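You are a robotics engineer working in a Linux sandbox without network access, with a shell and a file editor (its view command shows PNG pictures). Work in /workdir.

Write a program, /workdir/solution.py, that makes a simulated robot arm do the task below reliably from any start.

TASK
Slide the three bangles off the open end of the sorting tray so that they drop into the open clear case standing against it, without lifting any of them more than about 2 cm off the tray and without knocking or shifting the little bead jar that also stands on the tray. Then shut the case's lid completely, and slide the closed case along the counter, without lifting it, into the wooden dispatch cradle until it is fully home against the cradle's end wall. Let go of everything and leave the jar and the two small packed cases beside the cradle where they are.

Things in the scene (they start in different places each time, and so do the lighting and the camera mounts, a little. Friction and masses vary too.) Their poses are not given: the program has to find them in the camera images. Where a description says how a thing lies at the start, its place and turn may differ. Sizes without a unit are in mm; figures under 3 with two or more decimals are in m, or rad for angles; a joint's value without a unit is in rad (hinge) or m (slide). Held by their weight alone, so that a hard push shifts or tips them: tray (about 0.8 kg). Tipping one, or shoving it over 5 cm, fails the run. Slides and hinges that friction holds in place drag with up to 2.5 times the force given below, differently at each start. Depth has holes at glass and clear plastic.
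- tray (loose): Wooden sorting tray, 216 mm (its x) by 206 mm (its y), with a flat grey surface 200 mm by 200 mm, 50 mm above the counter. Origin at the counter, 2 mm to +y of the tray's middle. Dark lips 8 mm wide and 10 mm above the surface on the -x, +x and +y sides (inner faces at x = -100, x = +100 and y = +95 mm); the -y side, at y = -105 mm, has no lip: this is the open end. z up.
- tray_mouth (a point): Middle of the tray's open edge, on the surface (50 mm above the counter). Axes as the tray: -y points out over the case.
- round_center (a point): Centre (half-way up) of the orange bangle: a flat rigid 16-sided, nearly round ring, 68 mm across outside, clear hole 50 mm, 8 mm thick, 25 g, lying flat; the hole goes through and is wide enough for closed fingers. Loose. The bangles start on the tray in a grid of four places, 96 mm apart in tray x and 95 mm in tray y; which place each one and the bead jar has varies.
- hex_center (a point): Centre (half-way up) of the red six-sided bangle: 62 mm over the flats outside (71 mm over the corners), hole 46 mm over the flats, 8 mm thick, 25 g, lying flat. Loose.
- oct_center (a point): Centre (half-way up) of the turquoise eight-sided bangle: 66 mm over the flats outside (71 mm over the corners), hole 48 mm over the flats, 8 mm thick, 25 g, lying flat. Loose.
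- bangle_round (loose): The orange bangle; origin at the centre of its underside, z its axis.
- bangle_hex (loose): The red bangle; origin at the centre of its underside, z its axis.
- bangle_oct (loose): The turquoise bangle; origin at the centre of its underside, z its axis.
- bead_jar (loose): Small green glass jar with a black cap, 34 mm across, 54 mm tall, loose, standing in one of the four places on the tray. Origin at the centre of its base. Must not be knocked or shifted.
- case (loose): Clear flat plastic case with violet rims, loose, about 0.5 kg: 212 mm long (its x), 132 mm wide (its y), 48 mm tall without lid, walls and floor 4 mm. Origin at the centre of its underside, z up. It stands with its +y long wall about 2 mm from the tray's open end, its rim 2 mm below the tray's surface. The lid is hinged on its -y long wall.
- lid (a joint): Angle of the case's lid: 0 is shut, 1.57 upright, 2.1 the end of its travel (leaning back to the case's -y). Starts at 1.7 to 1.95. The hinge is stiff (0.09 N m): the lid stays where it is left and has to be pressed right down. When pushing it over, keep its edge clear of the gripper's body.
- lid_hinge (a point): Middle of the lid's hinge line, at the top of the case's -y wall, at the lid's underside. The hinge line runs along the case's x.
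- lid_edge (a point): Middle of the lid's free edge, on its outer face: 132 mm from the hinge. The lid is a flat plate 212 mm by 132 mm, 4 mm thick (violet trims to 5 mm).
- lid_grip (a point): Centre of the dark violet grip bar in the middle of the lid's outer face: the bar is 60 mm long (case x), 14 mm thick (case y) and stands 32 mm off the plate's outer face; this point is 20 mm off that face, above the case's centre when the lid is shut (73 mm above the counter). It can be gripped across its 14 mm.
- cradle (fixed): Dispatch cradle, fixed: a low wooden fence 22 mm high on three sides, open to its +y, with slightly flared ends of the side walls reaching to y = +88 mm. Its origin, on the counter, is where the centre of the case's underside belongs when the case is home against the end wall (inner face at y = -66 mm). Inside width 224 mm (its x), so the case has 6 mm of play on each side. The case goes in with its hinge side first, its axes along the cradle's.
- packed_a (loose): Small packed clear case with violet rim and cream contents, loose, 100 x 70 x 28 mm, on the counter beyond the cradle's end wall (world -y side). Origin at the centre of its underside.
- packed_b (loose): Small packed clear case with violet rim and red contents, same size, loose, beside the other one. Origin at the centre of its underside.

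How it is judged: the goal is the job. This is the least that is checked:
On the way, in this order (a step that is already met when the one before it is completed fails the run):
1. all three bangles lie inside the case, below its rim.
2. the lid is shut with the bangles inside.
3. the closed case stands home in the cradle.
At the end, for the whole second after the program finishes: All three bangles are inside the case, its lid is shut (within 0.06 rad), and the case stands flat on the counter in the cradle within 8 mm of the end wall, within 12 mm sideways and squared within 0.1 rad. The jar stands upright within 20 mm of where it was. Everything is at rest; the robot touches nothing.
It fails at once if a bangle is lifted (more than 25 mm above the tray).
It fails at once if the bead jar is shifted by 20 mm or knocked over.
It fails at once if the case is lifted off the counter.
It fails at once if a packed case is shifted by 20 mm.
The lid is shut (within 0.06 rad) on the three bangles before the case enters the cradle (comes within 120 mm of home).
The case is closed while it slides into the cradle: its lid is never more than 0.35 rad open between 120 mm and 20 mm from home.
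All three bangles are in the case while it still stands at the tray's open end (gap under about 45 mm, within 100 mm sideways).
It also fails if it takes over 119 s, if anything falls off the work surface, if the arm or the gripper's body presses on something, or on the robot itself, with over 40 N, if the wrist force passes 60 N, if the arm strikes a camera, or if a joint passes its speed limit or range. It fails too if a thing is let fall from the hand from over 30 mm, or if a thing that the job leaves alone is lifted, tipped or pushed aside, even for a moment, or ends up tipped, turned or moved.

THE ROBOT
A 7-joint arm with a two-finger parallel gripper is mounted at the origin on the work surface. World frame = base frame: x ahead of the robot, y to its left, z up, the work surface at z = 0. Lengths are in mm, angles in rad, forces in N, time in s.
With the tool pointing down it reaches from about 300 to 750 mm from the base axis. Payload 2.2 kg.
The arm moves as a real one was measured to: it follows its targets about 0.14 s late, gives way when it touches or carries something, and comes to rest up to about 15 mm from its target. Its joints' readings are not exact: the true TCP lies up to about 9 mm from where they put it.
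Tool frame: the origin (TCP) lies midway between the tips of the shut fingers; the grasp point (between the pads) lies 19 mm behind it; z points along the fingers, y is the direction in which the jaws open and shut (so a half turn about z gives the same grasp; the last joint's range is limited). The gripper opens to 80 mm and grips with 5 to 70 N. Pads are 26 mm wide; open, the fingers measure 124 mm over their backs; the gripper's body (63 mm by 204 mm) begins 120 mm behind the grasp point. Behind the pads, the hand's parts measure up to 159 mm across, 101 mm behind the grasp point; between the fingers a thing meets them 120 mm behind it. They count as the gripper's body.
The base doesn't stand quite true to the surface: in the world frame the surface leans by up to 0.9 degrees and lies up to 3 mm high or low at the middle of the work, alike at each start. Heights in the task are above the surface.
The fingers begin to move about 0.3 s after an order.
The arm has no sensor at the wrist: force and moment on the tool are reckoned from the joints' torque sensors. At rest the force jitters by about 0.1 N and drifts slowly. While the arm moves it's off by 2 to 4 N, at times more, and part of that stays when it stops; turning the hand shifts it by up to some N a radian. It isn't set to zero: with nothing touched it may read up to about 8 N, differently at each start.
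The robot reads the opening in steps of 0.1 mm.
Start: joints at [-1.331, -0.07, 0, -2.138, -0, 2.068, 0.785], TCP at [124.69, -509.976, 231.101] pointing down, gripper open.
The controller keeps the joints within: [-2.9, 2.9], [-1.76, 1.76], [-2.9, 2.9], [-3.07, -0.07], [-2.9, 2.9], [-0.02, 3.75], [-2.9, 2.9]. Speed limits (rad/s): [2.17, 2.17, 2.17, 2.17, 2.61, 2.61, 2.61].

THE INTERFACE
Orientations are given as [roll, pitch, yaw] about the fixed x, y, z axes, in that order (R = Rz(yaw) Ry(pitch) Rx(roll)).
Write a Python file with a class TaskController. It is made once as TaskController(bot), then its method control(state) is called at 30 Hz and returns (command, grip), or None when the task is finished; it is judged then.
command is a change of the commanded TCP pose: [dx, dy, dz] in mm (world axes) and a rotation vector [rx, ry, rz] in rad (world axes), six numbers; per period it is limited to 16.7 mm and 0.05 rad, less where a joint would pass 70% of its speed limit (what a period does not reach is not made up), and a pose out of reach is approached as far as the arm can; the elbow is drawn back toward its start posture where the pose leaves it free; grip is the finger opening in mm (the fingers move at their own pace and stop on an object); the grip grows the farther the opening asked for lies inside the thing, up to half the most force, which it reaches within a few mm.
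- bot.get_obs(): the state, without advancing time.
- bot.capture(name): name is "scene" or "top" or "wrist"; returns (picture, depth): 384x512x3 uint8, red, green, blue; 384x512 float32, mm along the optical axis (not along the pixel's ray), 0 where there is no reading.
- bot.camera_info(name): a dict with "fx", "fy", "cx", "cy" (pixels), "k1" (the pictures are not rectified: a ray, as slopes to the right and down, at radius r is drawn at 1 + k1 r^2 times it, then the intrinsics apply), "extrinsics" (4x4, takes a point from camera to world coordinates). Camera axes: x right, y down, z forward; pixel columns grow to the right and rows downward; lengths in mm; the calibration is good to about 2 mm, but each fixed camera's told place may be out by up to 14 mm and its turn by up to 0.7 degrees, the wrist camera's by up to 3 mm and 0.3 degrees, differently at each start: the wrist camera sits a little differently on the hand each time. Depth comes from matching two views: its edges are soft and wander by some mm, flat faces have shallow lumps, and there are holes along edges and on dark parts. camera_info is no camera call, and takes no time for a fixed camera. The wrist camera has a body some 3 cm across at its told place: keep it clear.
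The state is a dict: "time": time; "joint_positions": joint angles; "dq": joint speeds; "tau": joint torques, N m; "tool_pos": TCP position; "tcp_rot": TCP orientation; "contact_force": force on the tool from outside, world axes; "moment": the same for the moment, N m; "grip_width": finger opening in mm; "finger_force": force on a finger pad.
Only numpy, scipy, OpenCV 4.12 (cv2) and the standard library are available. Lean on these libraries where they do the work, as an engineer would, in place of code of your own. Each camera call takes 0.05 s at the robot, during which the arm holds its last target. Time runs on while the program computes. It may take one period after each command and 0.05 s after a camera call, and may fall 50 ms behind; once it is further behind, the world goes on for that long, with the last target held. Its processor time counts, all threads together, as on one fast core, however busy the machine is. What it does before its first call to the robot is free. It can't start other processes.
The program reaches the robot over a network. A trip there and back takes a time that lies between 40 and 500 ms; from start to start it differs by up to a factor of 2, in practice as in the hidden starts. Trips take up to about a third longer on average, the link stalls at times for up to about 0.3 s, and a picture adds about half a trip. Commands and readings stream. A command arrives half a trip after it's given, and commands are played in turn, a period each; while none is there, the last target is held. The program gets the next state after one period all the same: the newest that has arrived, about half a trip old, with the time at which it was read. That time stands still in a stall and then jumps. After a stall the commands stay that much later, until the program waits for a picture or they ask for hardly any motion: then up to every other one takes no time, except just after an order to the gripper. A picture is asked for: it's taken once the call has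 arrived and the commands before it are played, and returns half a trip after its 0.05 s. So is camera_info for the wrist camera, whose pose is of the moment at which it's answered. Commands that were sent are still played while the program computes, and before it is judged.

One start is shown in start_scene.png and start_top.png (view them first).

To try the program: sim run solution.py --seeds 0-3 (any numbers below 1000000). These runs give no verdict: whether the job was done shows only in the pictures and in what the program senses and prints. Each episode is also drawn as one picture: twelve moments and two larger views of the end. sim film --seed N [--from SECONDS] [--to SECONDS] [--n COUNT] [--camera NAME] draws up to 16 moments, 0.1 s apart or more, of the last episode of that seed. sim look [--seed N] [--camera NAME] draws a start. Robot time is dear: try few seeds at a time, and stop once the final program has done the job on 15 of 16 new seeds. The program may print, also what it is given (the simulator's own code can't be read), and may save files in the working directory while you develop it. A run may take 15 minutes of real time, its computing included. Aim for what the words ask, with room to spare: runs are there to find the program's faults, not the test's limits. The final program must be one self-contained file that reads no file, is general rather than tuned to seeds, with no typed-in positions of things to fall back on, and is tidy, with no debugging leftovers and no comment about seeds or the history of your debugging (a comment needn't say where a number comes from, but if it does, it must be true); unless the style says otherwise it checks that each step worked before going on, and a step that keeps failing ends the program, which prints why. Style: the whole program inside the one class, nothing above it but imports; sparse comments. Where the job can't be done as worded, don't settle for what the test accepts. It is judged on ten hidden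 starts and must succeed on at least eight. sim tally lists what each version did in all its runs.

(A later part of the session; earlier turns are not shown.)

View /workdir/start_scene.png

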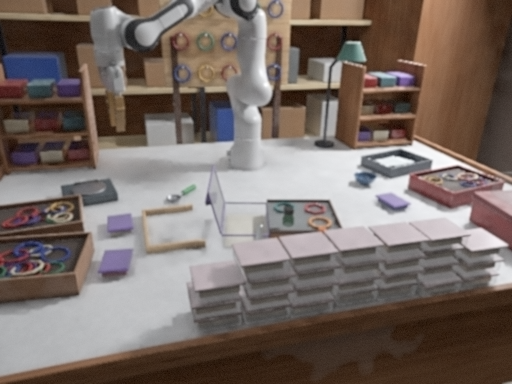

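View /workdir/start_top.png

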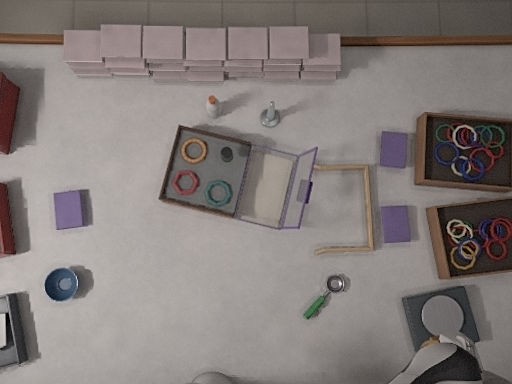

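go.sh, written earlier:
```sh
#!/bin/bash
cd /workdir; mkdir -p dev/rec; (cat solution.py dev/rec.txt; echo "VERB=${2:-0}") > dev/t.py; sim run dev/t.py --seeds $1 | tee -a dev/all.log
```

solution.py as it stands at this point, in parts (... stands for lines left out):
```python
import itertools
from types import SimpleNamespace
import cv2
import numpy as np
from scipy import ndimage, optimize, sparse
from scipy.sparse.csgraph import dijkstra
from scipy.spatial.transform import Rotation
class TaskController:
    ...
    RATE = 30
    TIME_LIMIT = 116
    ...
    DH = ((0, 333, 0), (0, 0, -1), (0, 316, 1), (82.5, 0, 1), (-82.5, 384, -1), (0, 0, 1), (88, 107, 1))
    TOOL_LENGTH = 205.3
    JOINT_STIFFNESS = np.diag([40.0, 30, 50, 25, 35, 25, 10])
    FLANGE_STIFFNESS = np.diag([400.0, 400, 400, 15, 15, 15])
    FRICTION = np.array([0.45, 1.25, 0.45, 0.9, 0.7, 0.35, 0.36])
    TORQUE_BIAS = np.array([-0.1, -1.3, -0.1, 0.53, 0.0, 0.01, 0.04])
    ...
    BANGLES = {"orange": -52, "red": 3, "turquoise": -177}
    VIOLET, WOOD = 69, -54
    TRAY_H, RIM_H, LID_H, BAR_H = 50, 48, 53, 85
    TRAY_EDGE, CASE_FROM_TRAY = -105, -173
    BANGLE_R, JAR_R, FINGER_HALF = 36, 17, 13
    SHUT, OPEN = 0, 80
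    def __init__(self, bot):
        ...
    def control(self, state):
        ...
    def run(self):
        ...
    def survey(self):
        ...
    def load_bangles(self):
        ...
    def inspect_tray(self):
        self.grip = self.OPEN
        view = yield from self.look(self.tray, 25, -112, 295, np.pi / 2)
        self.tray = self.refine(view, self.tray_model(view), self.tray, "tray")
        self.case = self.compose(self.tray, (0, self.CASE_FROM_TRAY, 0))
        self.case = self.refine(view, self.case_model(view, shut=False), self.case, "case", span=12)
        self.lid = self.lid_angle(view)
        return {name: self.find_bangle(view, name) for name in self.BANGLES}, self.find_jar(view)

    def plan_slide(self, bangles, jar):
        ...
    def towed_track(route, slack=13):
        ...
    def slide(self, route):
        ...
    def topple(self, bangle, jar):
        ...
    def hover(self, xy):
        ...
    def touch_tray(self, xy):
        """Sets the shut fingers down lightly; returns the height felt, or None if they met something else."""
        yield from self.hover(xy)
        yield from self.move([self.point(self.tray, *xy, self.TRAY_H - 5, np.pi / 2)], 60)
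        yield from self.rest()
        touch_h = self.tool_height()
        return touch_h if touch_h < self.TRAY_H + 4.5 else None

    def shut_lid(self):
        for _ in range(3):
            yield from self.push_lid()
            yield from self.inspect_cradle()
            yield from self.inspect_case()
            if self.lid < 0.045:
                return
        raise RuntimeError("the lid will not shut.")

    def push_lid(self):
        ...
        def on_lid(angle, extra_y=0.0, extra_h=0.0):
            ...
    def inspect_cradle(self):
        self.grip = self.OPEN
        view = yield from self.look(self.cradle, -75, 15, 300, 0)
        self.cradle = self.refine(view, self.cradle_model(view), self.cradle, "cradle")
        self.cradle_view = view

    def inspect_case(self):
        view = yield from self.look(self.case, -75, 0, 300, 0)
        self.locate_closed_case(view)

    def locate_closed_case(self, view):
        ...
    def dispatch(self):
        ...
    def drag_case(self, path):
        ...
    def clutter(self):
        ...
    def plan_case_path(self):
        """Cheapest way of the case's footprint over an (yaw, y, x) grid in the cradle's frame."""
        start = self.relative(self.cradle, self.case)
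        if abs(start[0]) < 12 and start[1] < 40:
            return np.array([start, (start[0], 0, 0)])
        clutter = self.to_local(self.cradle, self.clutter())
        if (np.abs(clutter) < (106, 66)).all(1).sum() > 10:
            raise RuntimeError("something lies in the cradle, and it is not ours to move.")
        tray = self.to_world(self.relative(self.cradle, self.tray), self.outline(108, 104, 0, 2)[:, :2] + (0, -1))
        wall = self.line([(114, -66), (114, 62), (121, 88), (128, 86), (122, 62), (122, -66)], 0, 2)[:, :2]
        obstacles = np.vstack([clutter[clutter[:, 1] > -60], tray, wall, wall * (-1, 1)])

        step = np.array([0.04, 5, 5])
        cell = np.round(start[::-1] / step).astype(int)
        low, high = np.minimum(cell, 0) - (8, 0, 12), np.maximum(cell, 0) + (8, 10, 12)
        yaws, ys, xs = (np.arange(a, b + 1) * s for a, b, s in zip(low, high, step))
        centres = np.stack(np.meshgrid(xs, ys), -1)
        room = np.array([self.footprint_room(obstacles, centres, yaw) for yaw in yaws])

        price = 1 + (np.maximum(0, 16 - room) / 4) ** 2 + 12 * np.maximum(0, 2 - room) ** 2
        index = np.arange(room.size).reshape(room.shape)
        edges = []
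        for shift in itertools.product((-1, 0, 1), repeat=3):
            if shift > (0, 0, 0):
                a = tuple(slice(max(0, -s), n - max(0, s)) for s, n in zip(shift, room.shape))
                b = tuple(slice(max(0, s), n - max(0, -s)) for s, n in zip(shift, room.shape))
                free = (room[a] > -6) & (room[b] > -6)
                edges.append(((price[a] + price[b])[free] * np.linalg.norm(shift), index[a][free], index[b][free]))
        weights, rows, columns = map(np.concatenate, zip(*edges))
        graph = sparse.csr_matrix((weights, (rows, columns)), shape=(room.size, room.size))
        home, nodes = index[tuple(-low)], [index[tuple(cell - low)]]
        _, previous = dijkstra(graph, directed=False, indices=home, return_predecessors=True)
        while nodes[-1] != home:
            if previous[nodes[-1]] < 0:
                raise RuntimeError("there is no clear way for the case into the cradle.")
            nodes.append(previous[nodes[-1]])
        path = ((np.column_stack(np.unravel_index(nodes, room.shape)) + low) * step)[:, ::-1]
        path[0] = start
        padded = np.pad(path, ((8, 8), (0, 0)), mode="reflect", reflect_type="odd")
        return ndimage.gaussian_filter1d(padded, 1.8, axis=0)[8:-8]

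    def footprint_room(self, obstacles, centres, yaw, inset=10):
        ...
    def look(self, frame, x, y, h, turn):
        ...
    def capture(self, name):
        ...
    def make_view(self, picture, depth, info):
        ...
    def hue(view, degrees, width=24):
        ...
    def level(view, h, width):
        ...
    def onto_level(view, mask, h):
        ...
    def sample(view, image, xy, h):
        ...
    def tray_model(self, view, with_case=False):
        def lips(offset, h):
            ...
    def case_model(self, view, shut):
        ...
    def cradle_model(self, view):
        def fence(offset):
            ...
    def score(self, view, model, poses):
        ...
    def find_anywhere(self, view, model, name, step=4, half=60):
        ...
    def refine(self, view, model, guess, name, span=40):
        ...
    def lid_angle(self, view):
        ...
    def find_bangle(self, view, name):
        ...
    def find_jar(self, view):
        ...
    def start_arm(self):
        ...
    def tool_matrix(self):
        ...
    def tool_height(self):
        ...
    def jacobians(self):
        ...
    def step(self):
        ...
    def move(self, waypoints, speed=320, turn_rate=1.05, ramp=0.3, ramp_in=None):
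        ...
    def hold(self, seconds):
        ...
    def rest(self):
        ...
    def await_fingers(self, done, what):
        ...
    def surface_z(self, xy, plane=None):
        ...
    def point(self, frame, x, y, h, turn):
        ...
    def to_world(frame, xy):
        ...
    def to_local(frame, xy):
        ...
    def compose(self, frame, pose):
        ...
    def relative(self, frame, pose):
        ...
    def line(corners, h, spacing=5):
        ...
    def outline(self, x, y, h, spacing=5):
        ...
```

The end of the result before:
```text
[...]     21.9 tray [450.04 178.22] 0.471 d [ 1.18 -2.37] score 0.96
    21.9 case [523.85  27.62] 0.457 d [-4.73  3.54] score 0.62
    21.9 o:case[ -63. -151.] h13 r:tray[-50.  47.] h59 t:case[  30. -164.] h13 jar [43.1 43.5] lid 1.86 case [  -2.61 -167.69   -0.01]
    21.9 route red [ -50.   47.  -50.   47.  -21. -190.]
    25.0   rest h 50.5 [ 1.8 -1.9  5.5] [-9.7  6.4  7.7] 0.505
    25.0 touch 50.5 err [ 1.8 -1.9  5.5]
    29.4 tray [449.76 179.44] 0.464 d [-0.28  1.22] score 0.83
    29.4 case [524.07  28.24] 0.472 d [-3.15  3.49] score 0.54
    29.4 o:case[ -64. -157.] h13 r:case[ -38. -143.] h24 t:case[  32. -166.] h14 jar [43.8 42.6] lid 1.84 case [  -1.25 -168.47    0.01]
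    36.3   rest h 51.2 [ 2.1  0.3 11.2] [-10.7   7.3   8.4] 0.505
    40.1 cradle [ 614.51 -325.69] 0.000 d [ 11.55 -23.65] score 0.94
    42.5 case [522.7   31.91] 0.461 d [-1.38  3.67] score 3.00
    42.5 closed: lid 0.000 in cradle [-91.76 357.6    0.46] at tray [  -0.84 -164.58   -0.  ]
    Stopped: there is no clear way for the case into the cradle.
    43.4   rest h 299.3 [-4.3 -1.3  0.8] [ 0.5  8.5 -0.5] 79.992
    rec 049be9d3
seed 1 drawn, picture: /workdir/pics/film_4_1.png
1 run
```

```bash
cd /workdir && python3 dev/v.py 049be9d3 1,4,5,6 22 38 190; sim film --seed 1 --from 31 --to 37 --n 12 --camera scene
```

View /workdir/m.png

View /workdir/m2.png

View /workdir/pics/film_4_1.png

```text
picture: /workdir/pics/part_1_1.png
```

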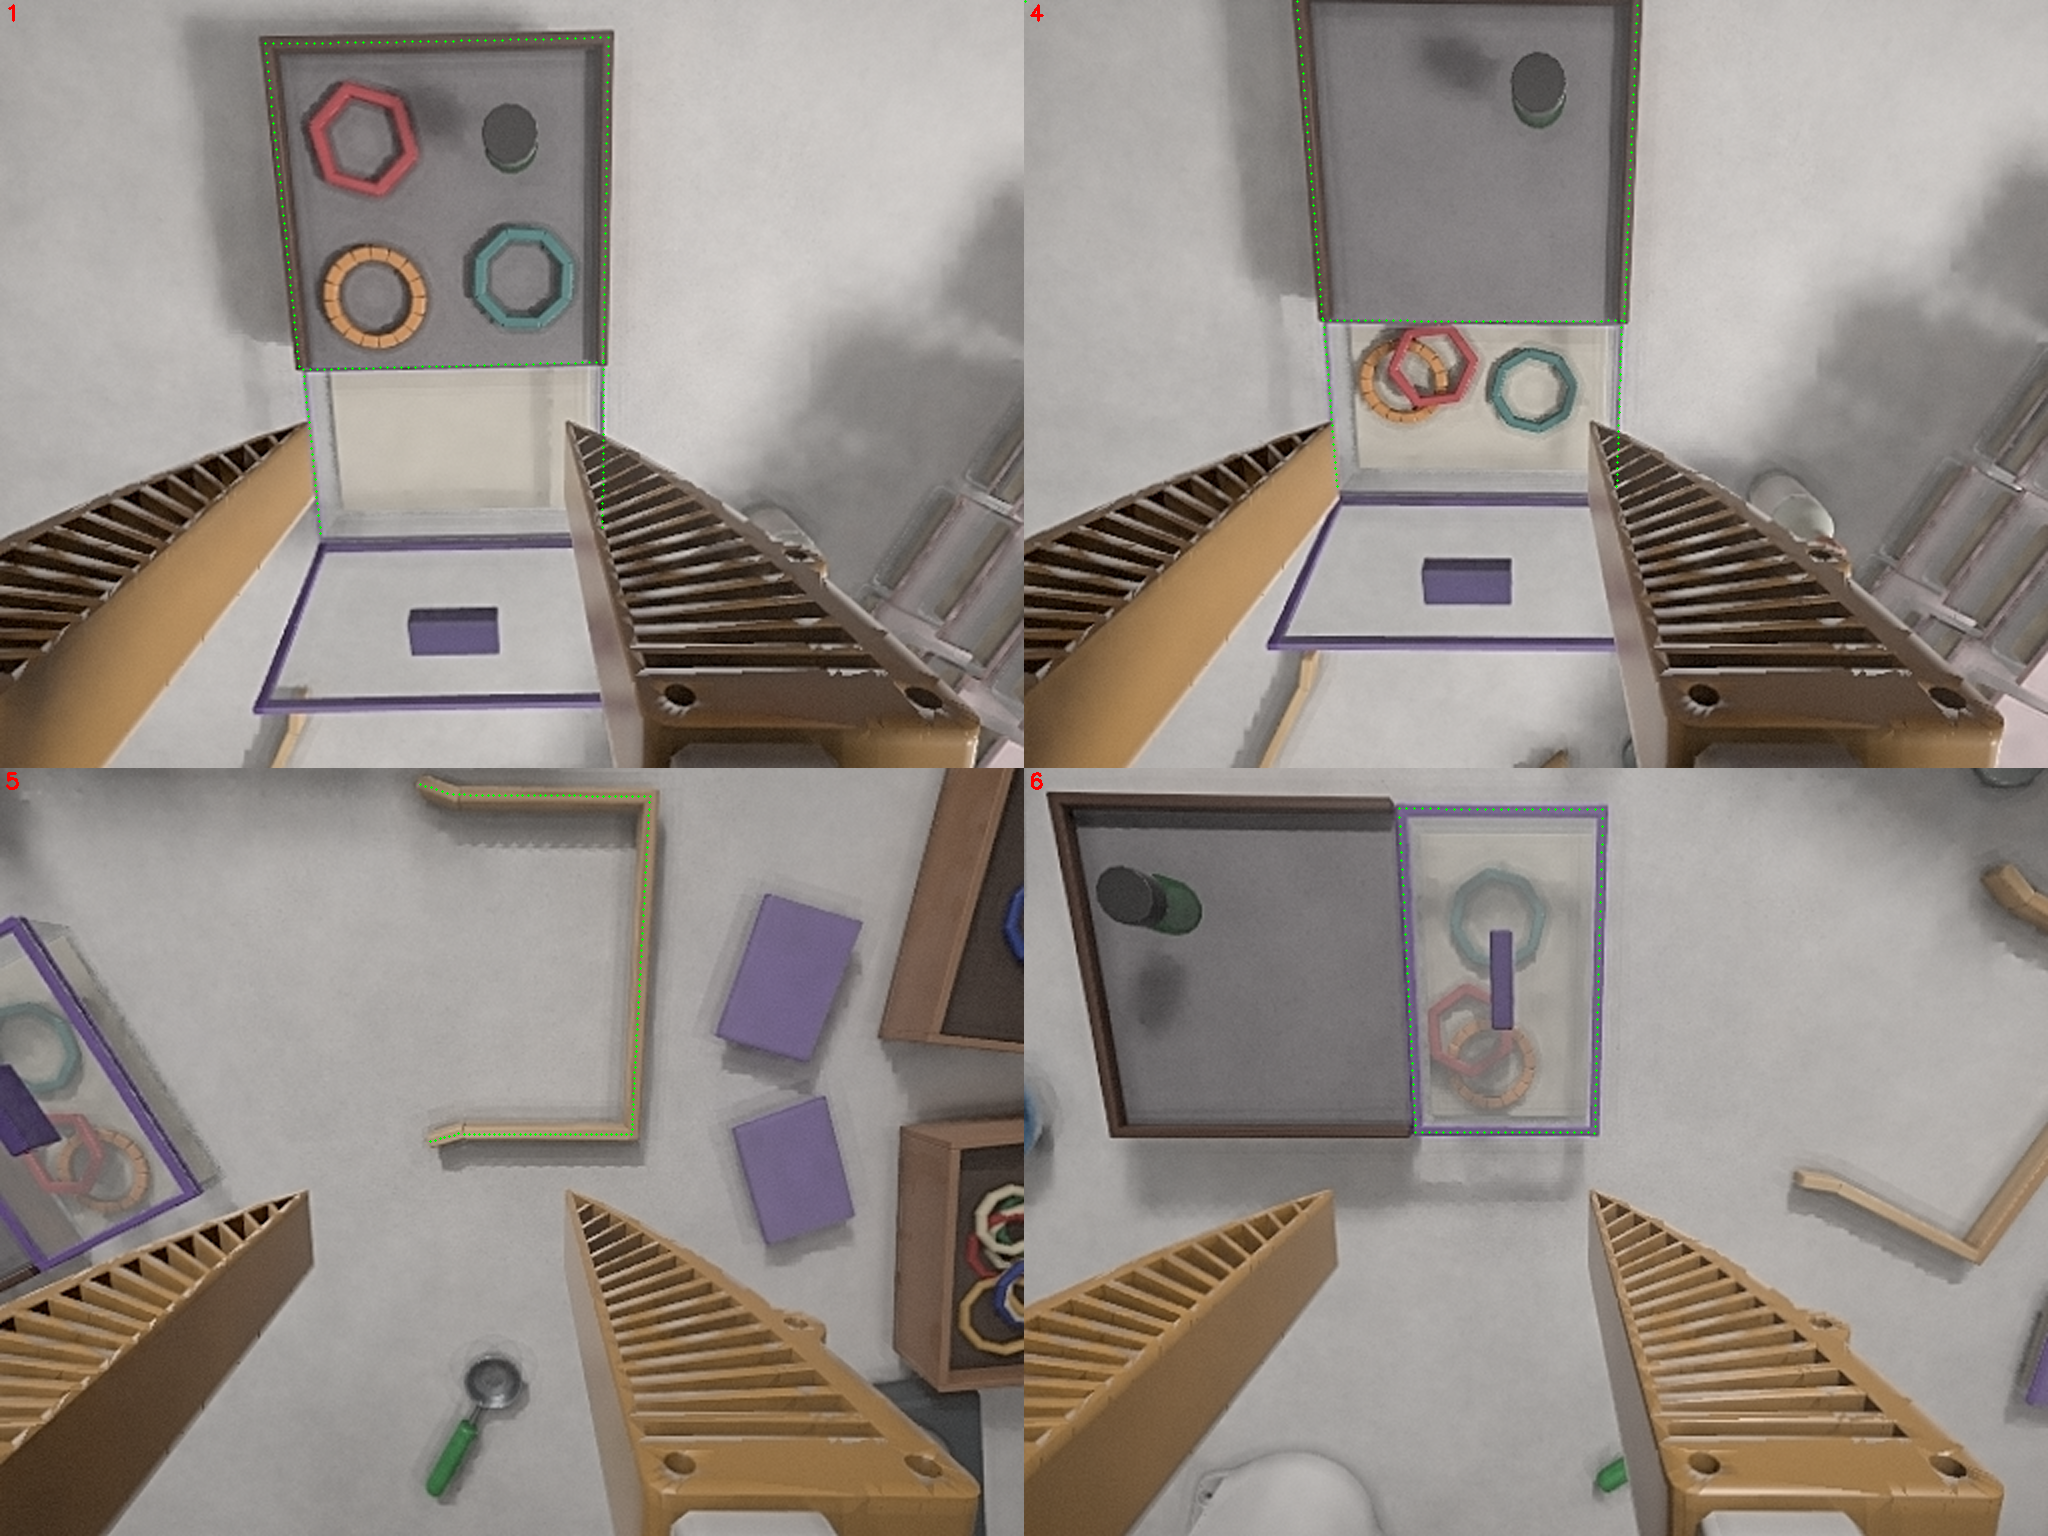

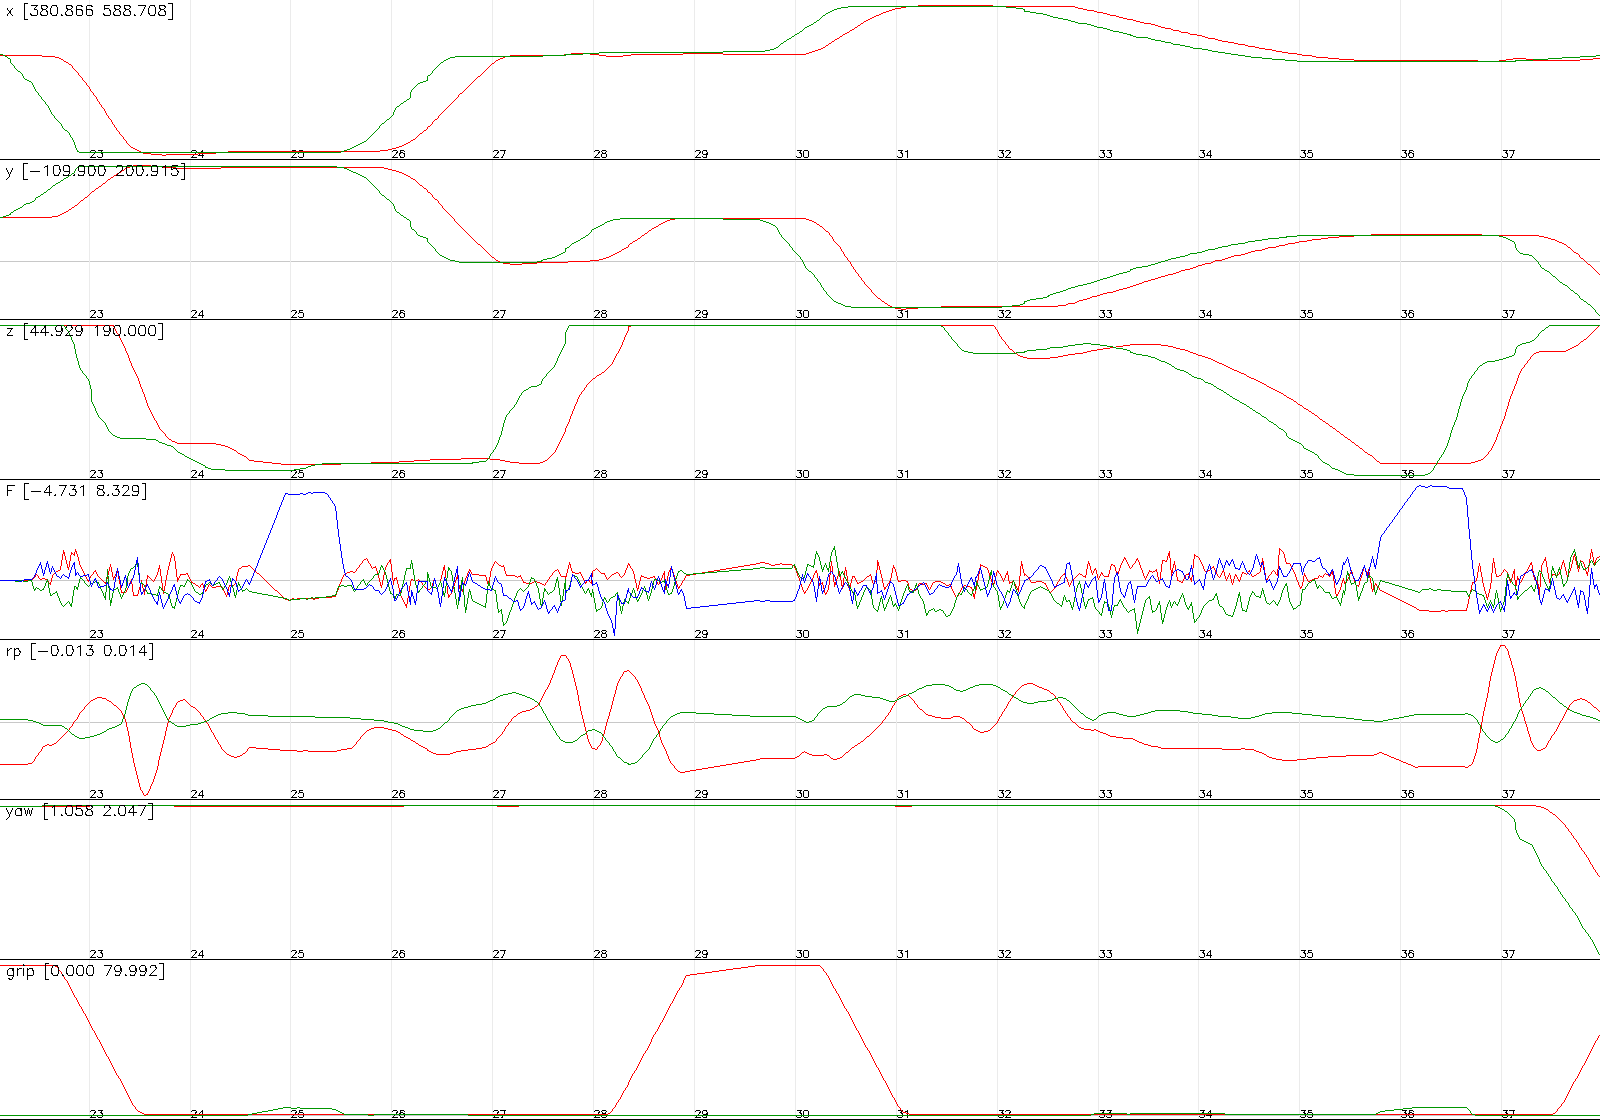

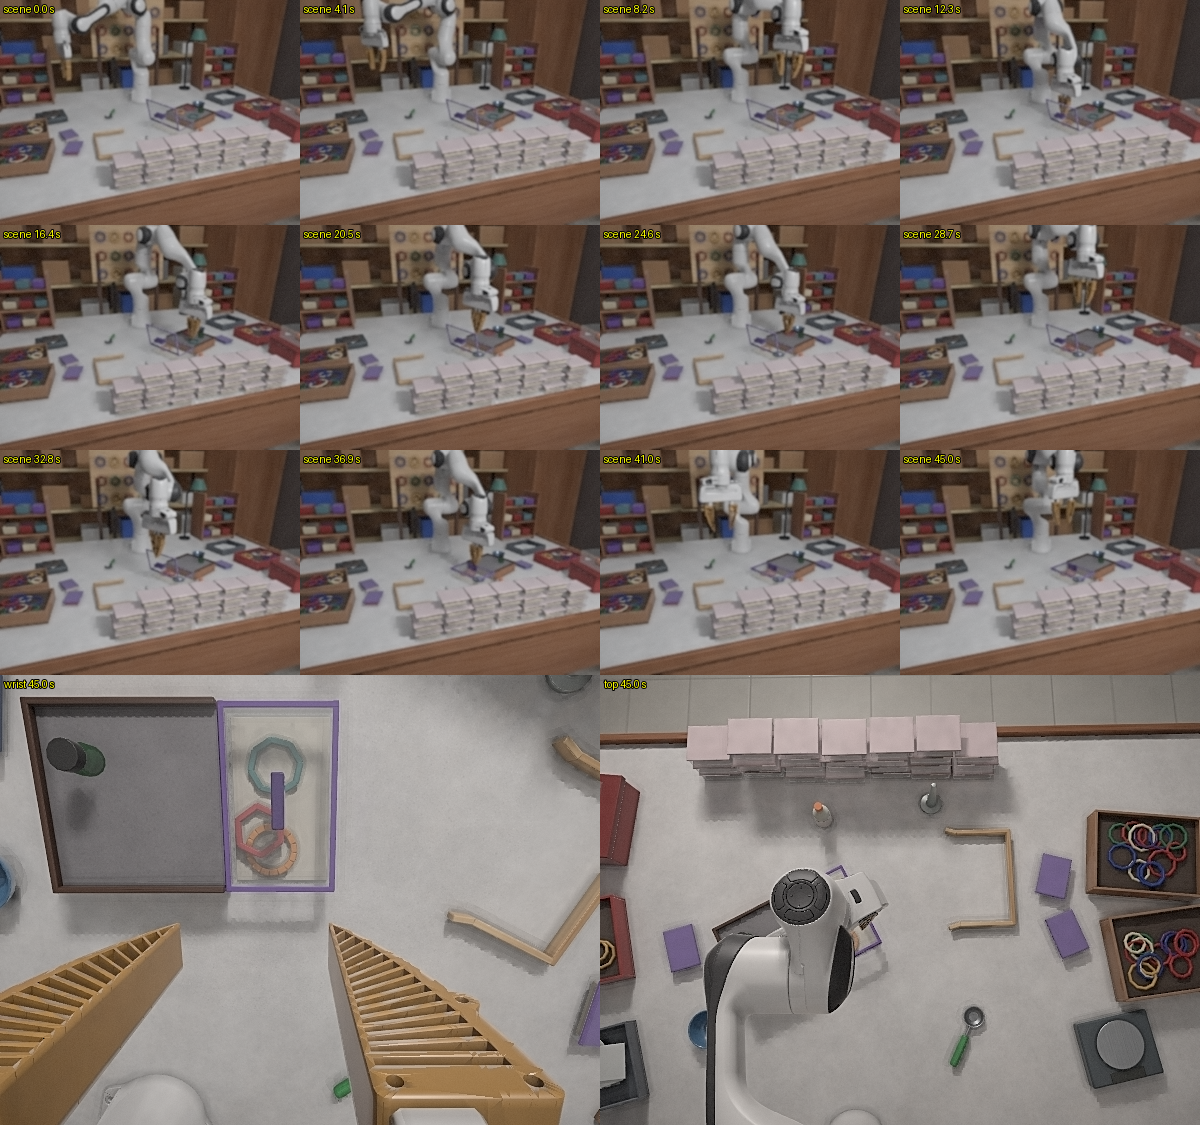

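```bash
cd /workdir && python3 - <<'E'
s=open('solution.py').read()
s=s.replace('''        tray = self.to_world(self.relative(self.cradle, self.tray), self.outline(108, 104, 0, 2)[:, :2] + (0, -1))
''','''        tray = self.to_world(self.tray, self.outline(108, 103, 0, 2)[:, :2] + (0, 2))
        tray = self.to_local(self.cradle, tray[(np.abs(self.to_local(self.case, tray)) > (106, 62)).any(1)])
''')
s=s.replace('''            yield from self.inspect_case()
            if self.lid''','''            yield from self.inspect_case()
            if self.lid''')
s=s.replace('''        view = yield from self.look(self.case, -75, 0, 300, 0)
''','''        view = yield from self.look(self.case, -62, 15, 300, 0)
''').replace("self.cradle, -75, 15, 300","self.cradle, -60, 15, 300").replace("25, -112, 295","25, -104, 295")
s=s.replace('''        clutter = self.to_local(self.cradle, self.clutter())
''','''        if np.hypot(*self.to_local(self.tray, self.case[:2])) < 200:
            self.tray = self.refine(self.case_view, self.tray_model(self.case_view), self.tray, "tray", span=16)
        clutter = self.to_local(self.cradle, self.clutter())
''').replace("+ (0, 2))","+ (0, -2))").replace("self.TRAY_H - 5, np.pi / 2)], 60","self.TRAY_H - 4, np.pi / 2)], 45")
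open('solution.py','w').write(s)
E
cat >> dev/rec.txt <<'E'
    def slide(s,route):
        n=len(s._log); yield from super().slide(route)
        s._slides=getattr(s,'_slides',[])+[(n,s.tray.copy(),s.plane.copy())]
    def look(s,*a):
        v=yield from super().look(*a)
        if getattr(s,'_slides',None):
            n,tr,pl=s._slides.pop(); P=np.array([l[0]['tool_pos'] for l in s._log[n:]]); h=P[:,2]-P[:,:2]@pl[:2]-pl[2]; L=s.to_local(tr,P[:,:2])
            i=np.argmax(h<55); j=i+np.argmax(L[i:,1]<-125); mv=np.linalg.norm(L[i:j]-L[i],axis=1)>6
            if mv.any(): s._p('  drag h %.1f..%.1f exit %.1f'%(h[i:j][mv].min(),h[i:j][mv].max(),h[j]),'x at exit %.0f'%L[j,0])
        return v
E
dev/go.sh 1-2 1
```

```text
seed 1: ran (45.09 s, 3.4 s of it while the program computed)
  peaks (forces smoothed over 0.04 s; joint_speed as a share of its limit): {'wrist_N': 15.38, 'joint_speed': 0.43}
  printed:
    0.6 tray [433.11 205.23] 0.462 d [-0.89 -0.77] score 0.92
    0.6 cradle [ 602.96 -302.03] 0.003 d [ 0.96 -0.03] score 0.71
    7.6 tray [448.89 180.39] 0.465 d [ 15.79 -24.84] score 0.96
    7.6 case [524.27  28.33] 0.467 d [-2.22  2.56] score 0.41
    7.6 o:tray[-51. -54.] h59 r:tray[-50.  45.] h59 t:tray[ 49. -43.] h59 jar [43.3 41.6] lid 1.84 case [  -0.84 -169.71    0.  ]
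    7.6 route orange [ -51.  -54.  -51.  -54.  -55. -192.]
    10.8   rest h 49.0 [ 1.  -1.9  3. ] [-10.2   7.2   8.2] 0.505
    10.8 touch 49.0 err [ 1.  -1.9  3. ]
    14.7   drag h 51.1..53.6 exit 53.8 x at exit -54
    14.7 tray [448.94 179.63] 0.460 d [ 0.05 -0.76] score 0.97
    14.7 case [524.47  27.67] 0.466 d [-1.27  3.06] score 0.63
    14.7 o:case[ -47. -159.] h13 r:tray[-50.  45.] h59 t:tray[ 50. -43.] h59 jar [42.8 42.2] lid 1.84 case [   0.22 -169.69    0.01]
    14.7 route turquoise [  50.  -43.   50.  -43.   54. -192.]
    18.0   rest h 49.9 [ 1.  -1.5  3.9] [-10.6   7.6   6. ] 0.505
    18.0 touch 49.9 err [ 1.  -1.5  3.9]
    21.9   drag h 51.5..53.2 exit 53.6 x at exit 50
    21.9 tray [448.25 180.23] 0.464 d [-0.69  0.6 ] score 0.97
    21.9 case [523.81  27.86] 0.460 d [-1.79  2.38] score 0.55
    21.9 o:case[ -47. -159.] h13 r:tray[-50.  45.] h59 t:case[  35. -159.] h13 jar [43.3 40.8] lid 1.86 case [  -0.54 -170.07   -0.  ]
    21.9 route red [ -50.   45.  -50.   45.  -10. -192.]
    25.2   rest h 50.4 [ 1.7 -1.9  4.4] [-10.    5.2   9.2] 0.505
    25.2 touch 50.4 err [ 1.7 -1.9  4.4]
    29.5   drag h 52.6..55.6 exit 55.7 x at exit -23
    29.5 tray [448.22 181.04] 0.463 d [-0.04  0.81] score 0.97
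    29.5 case [524.22  28.2 ] 0.473 d [-1.25  1.95] score 0.53
    29.5 o:case[ -49. -165.] h13 r:case[ -26. -147.] h24 t:case[  38. -161.] h13 jar [43.  40.8] lid 1.83 case [  -0.25 -170.7     0.01]
    36.3   rest h 51.1 [ 2.1  0.3 11.1] [-10.2   7.3   9.1] 0.505
    40.1 cradle [ 614.66 -325.66] 0.003 d [ 11.7  -23.62] score 0.93
    42.5 case [522.86  31.94] 0.461 d [-1.36  3.74] score 2.99
    42.5 closed: lid 0.000 in cradle [-90.69 357.88   0.46] at tray [   0.2  -166.74   -0.  ]
    42.5 tray [447.33 184.66] 0.466 d [-0.89  3.62] score 0.97
    Stopped: there is no clear way for the case into the cradle.
    43.5   rest h 299.1 [-3.9 -1.5  0.7] [ 0.9  8.5 -1. ] 79.992
    rec 049be9d3
seed 2: ran (62.87 s, 3.23 s of it while the program computed)
  peaks (forces smoothed over 0.04 s; joint_speed as a share of its limit): {'wrist_N': 15.45, 'joint_speed': 0.36}
  printed:
    0.6 tray [630.17  18.56] -0.330 d [0.17 0.56] score 0.95
    0.6 cradle [ 454.62 -351.01] -0.071 d [ 0.62 -1.01] score 0.70
    6.2 tray [621.98   8.99] -0.341 d [-8.19 -9.57] score 0.97
    6.2 case [ 568.22 -155.82] -0.332 d [ 4.04 -1.75] score 0.48
    6.2 o:tray[ 46. -54.] h59 r:tray[-49.  41.] h59 t:tray[54. 41.] h59 jar [-47.5 -52.8] lid 1.81 case [   4.39 -173.3     0.01]
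    6.2 route orange [  46.  -54.   46.  -54.   58. -195.]
    9.4   rest h 52.5 [ 0.1 -1.   6.6] [-4.6  2.   4.6] 0.505
    9.4 touch 52.5 err [ 0.1 -1.   6.6]
    13.4   drag h 52.6..53.1 exit 52.6 x at exit 55
    13.4 tray [621.69   9.2 ] -0.343 d [-0.29  0.2 ] score 0.97
    13.4 case [ 568.35 -153.44] -0.321 d [4.87 0.28] score 0.46
    13.4 o:case[  58. -158.] h13 r:tray[-49.  42.] h59 t:tray[54. 42.] h59 jar [-47.1 -52.2] lid 1.83 case [   4.49 -171.1     0.02]
    13.4 route turquoise [  54.   42.   50.   17.   -5. -193.]
    16.6   rest h 53.1 [ 0.4 -0.7  7.1] [-3.5  1.8  4.7] 0.505
    16.6 touch 53.1 err [ 0.4 -0.7  7.1]
    21.7   drag h 52.6..53.6 exit 52.2 x at exit 13
    21.7 tray [621.93   8.29] -0.341 d [ 0.24 -0.9 ] score 0.97
    21.7 case [ 564.25 -166.06] -0.329 d [  0.17 -11.31] score 0.32
    21.7 o:case[  62. -157.] h13 r:tray[-49.  43.] h59 t:case[  14. -158.] h22 jar [-47.2 -50.6] lid 1.69 case [   3.94 -183.61    0.01]
    21.7 route red [ -49.   43.   35.   18.   40. -206.]
    24.9   rest h 53.1 [ 0.8 -1.5  7.1] [-4.4  1.   4.7] 0.505
    24.9 touch 53.1 err [ 0.8 -1.5  7.1]
    30.6   drag h 52.4..56.3 exit 52.5 x at exit 43
    30.6 tray [621.72   7.86] -0.341 d [-0.21 -0.44] score 0.97
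    30.6 case [ 567.36 -154.54] -0.339 d [3.58 0.61] score 0.76
    30.6 o:case[  69. -149.] h14 r:case[  50. -159.] h31 t:case[   9. -158.] h22 jar [-47.4 -50.5] lid 1.81 case [   3.17 -171.22    0.  ]
    37.4   rest h 54.1 [ 2.2  1.1 14.1] [-5.   3.9  7.9] 0.505
    40.6 cradle [ 441.86 -361.74] -0.078 d [-12.76 -10.73] score 0.93
    42.7 case [ 567.93 -151.35] -0.342 d [0.56 3.19] score 3.00
    42.7 closed: lid 0.000 in cradle [109.32 219.56  -0.26] at tray [   2.63 -168.03   -0.  ]
    42.7 tray [621.64  11.3 ] -0.338 d [-0.08  3.44] score 0.97
    45.8   rest h 59.0 [-0.5  0.1 -2. ] [ 1.3  0.4 -2.2] 45.955000000000005
    55.1   rest h 57.7 [ 1.2 15.1  1.6] [-1.3  6.9 -0.4] 12.019
    56.3   rest h 58.1 [ 1.6 21.7  2.1] [-0.8 10.   1.5] 12.019
    60.4 cradle [ 442.03 -363.87] -0.075 d [ 0.17 -2.13] score 0.33
    60.4 case [ 439.27 -362.19] -0.079 d [-2.59 -0.45] score 2.97
    60.4 closed: lid 0.003 in cradle [-2.87  1.47 -0.  ] at tray [ -48.21 -412.83    0.26]
    Done: the shut case is home in the cradle.
    61.3   rest h 310.2 [-0.5  4.   8.3] [-2.7  1.1 -2.7] 79.992
    rec 045e0860
seed 1 drawn, picture: /workdir/pics/film_6_1.png
seed 2 drawn, picture: /workdir/pics/film_6_2.png
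2 run
```

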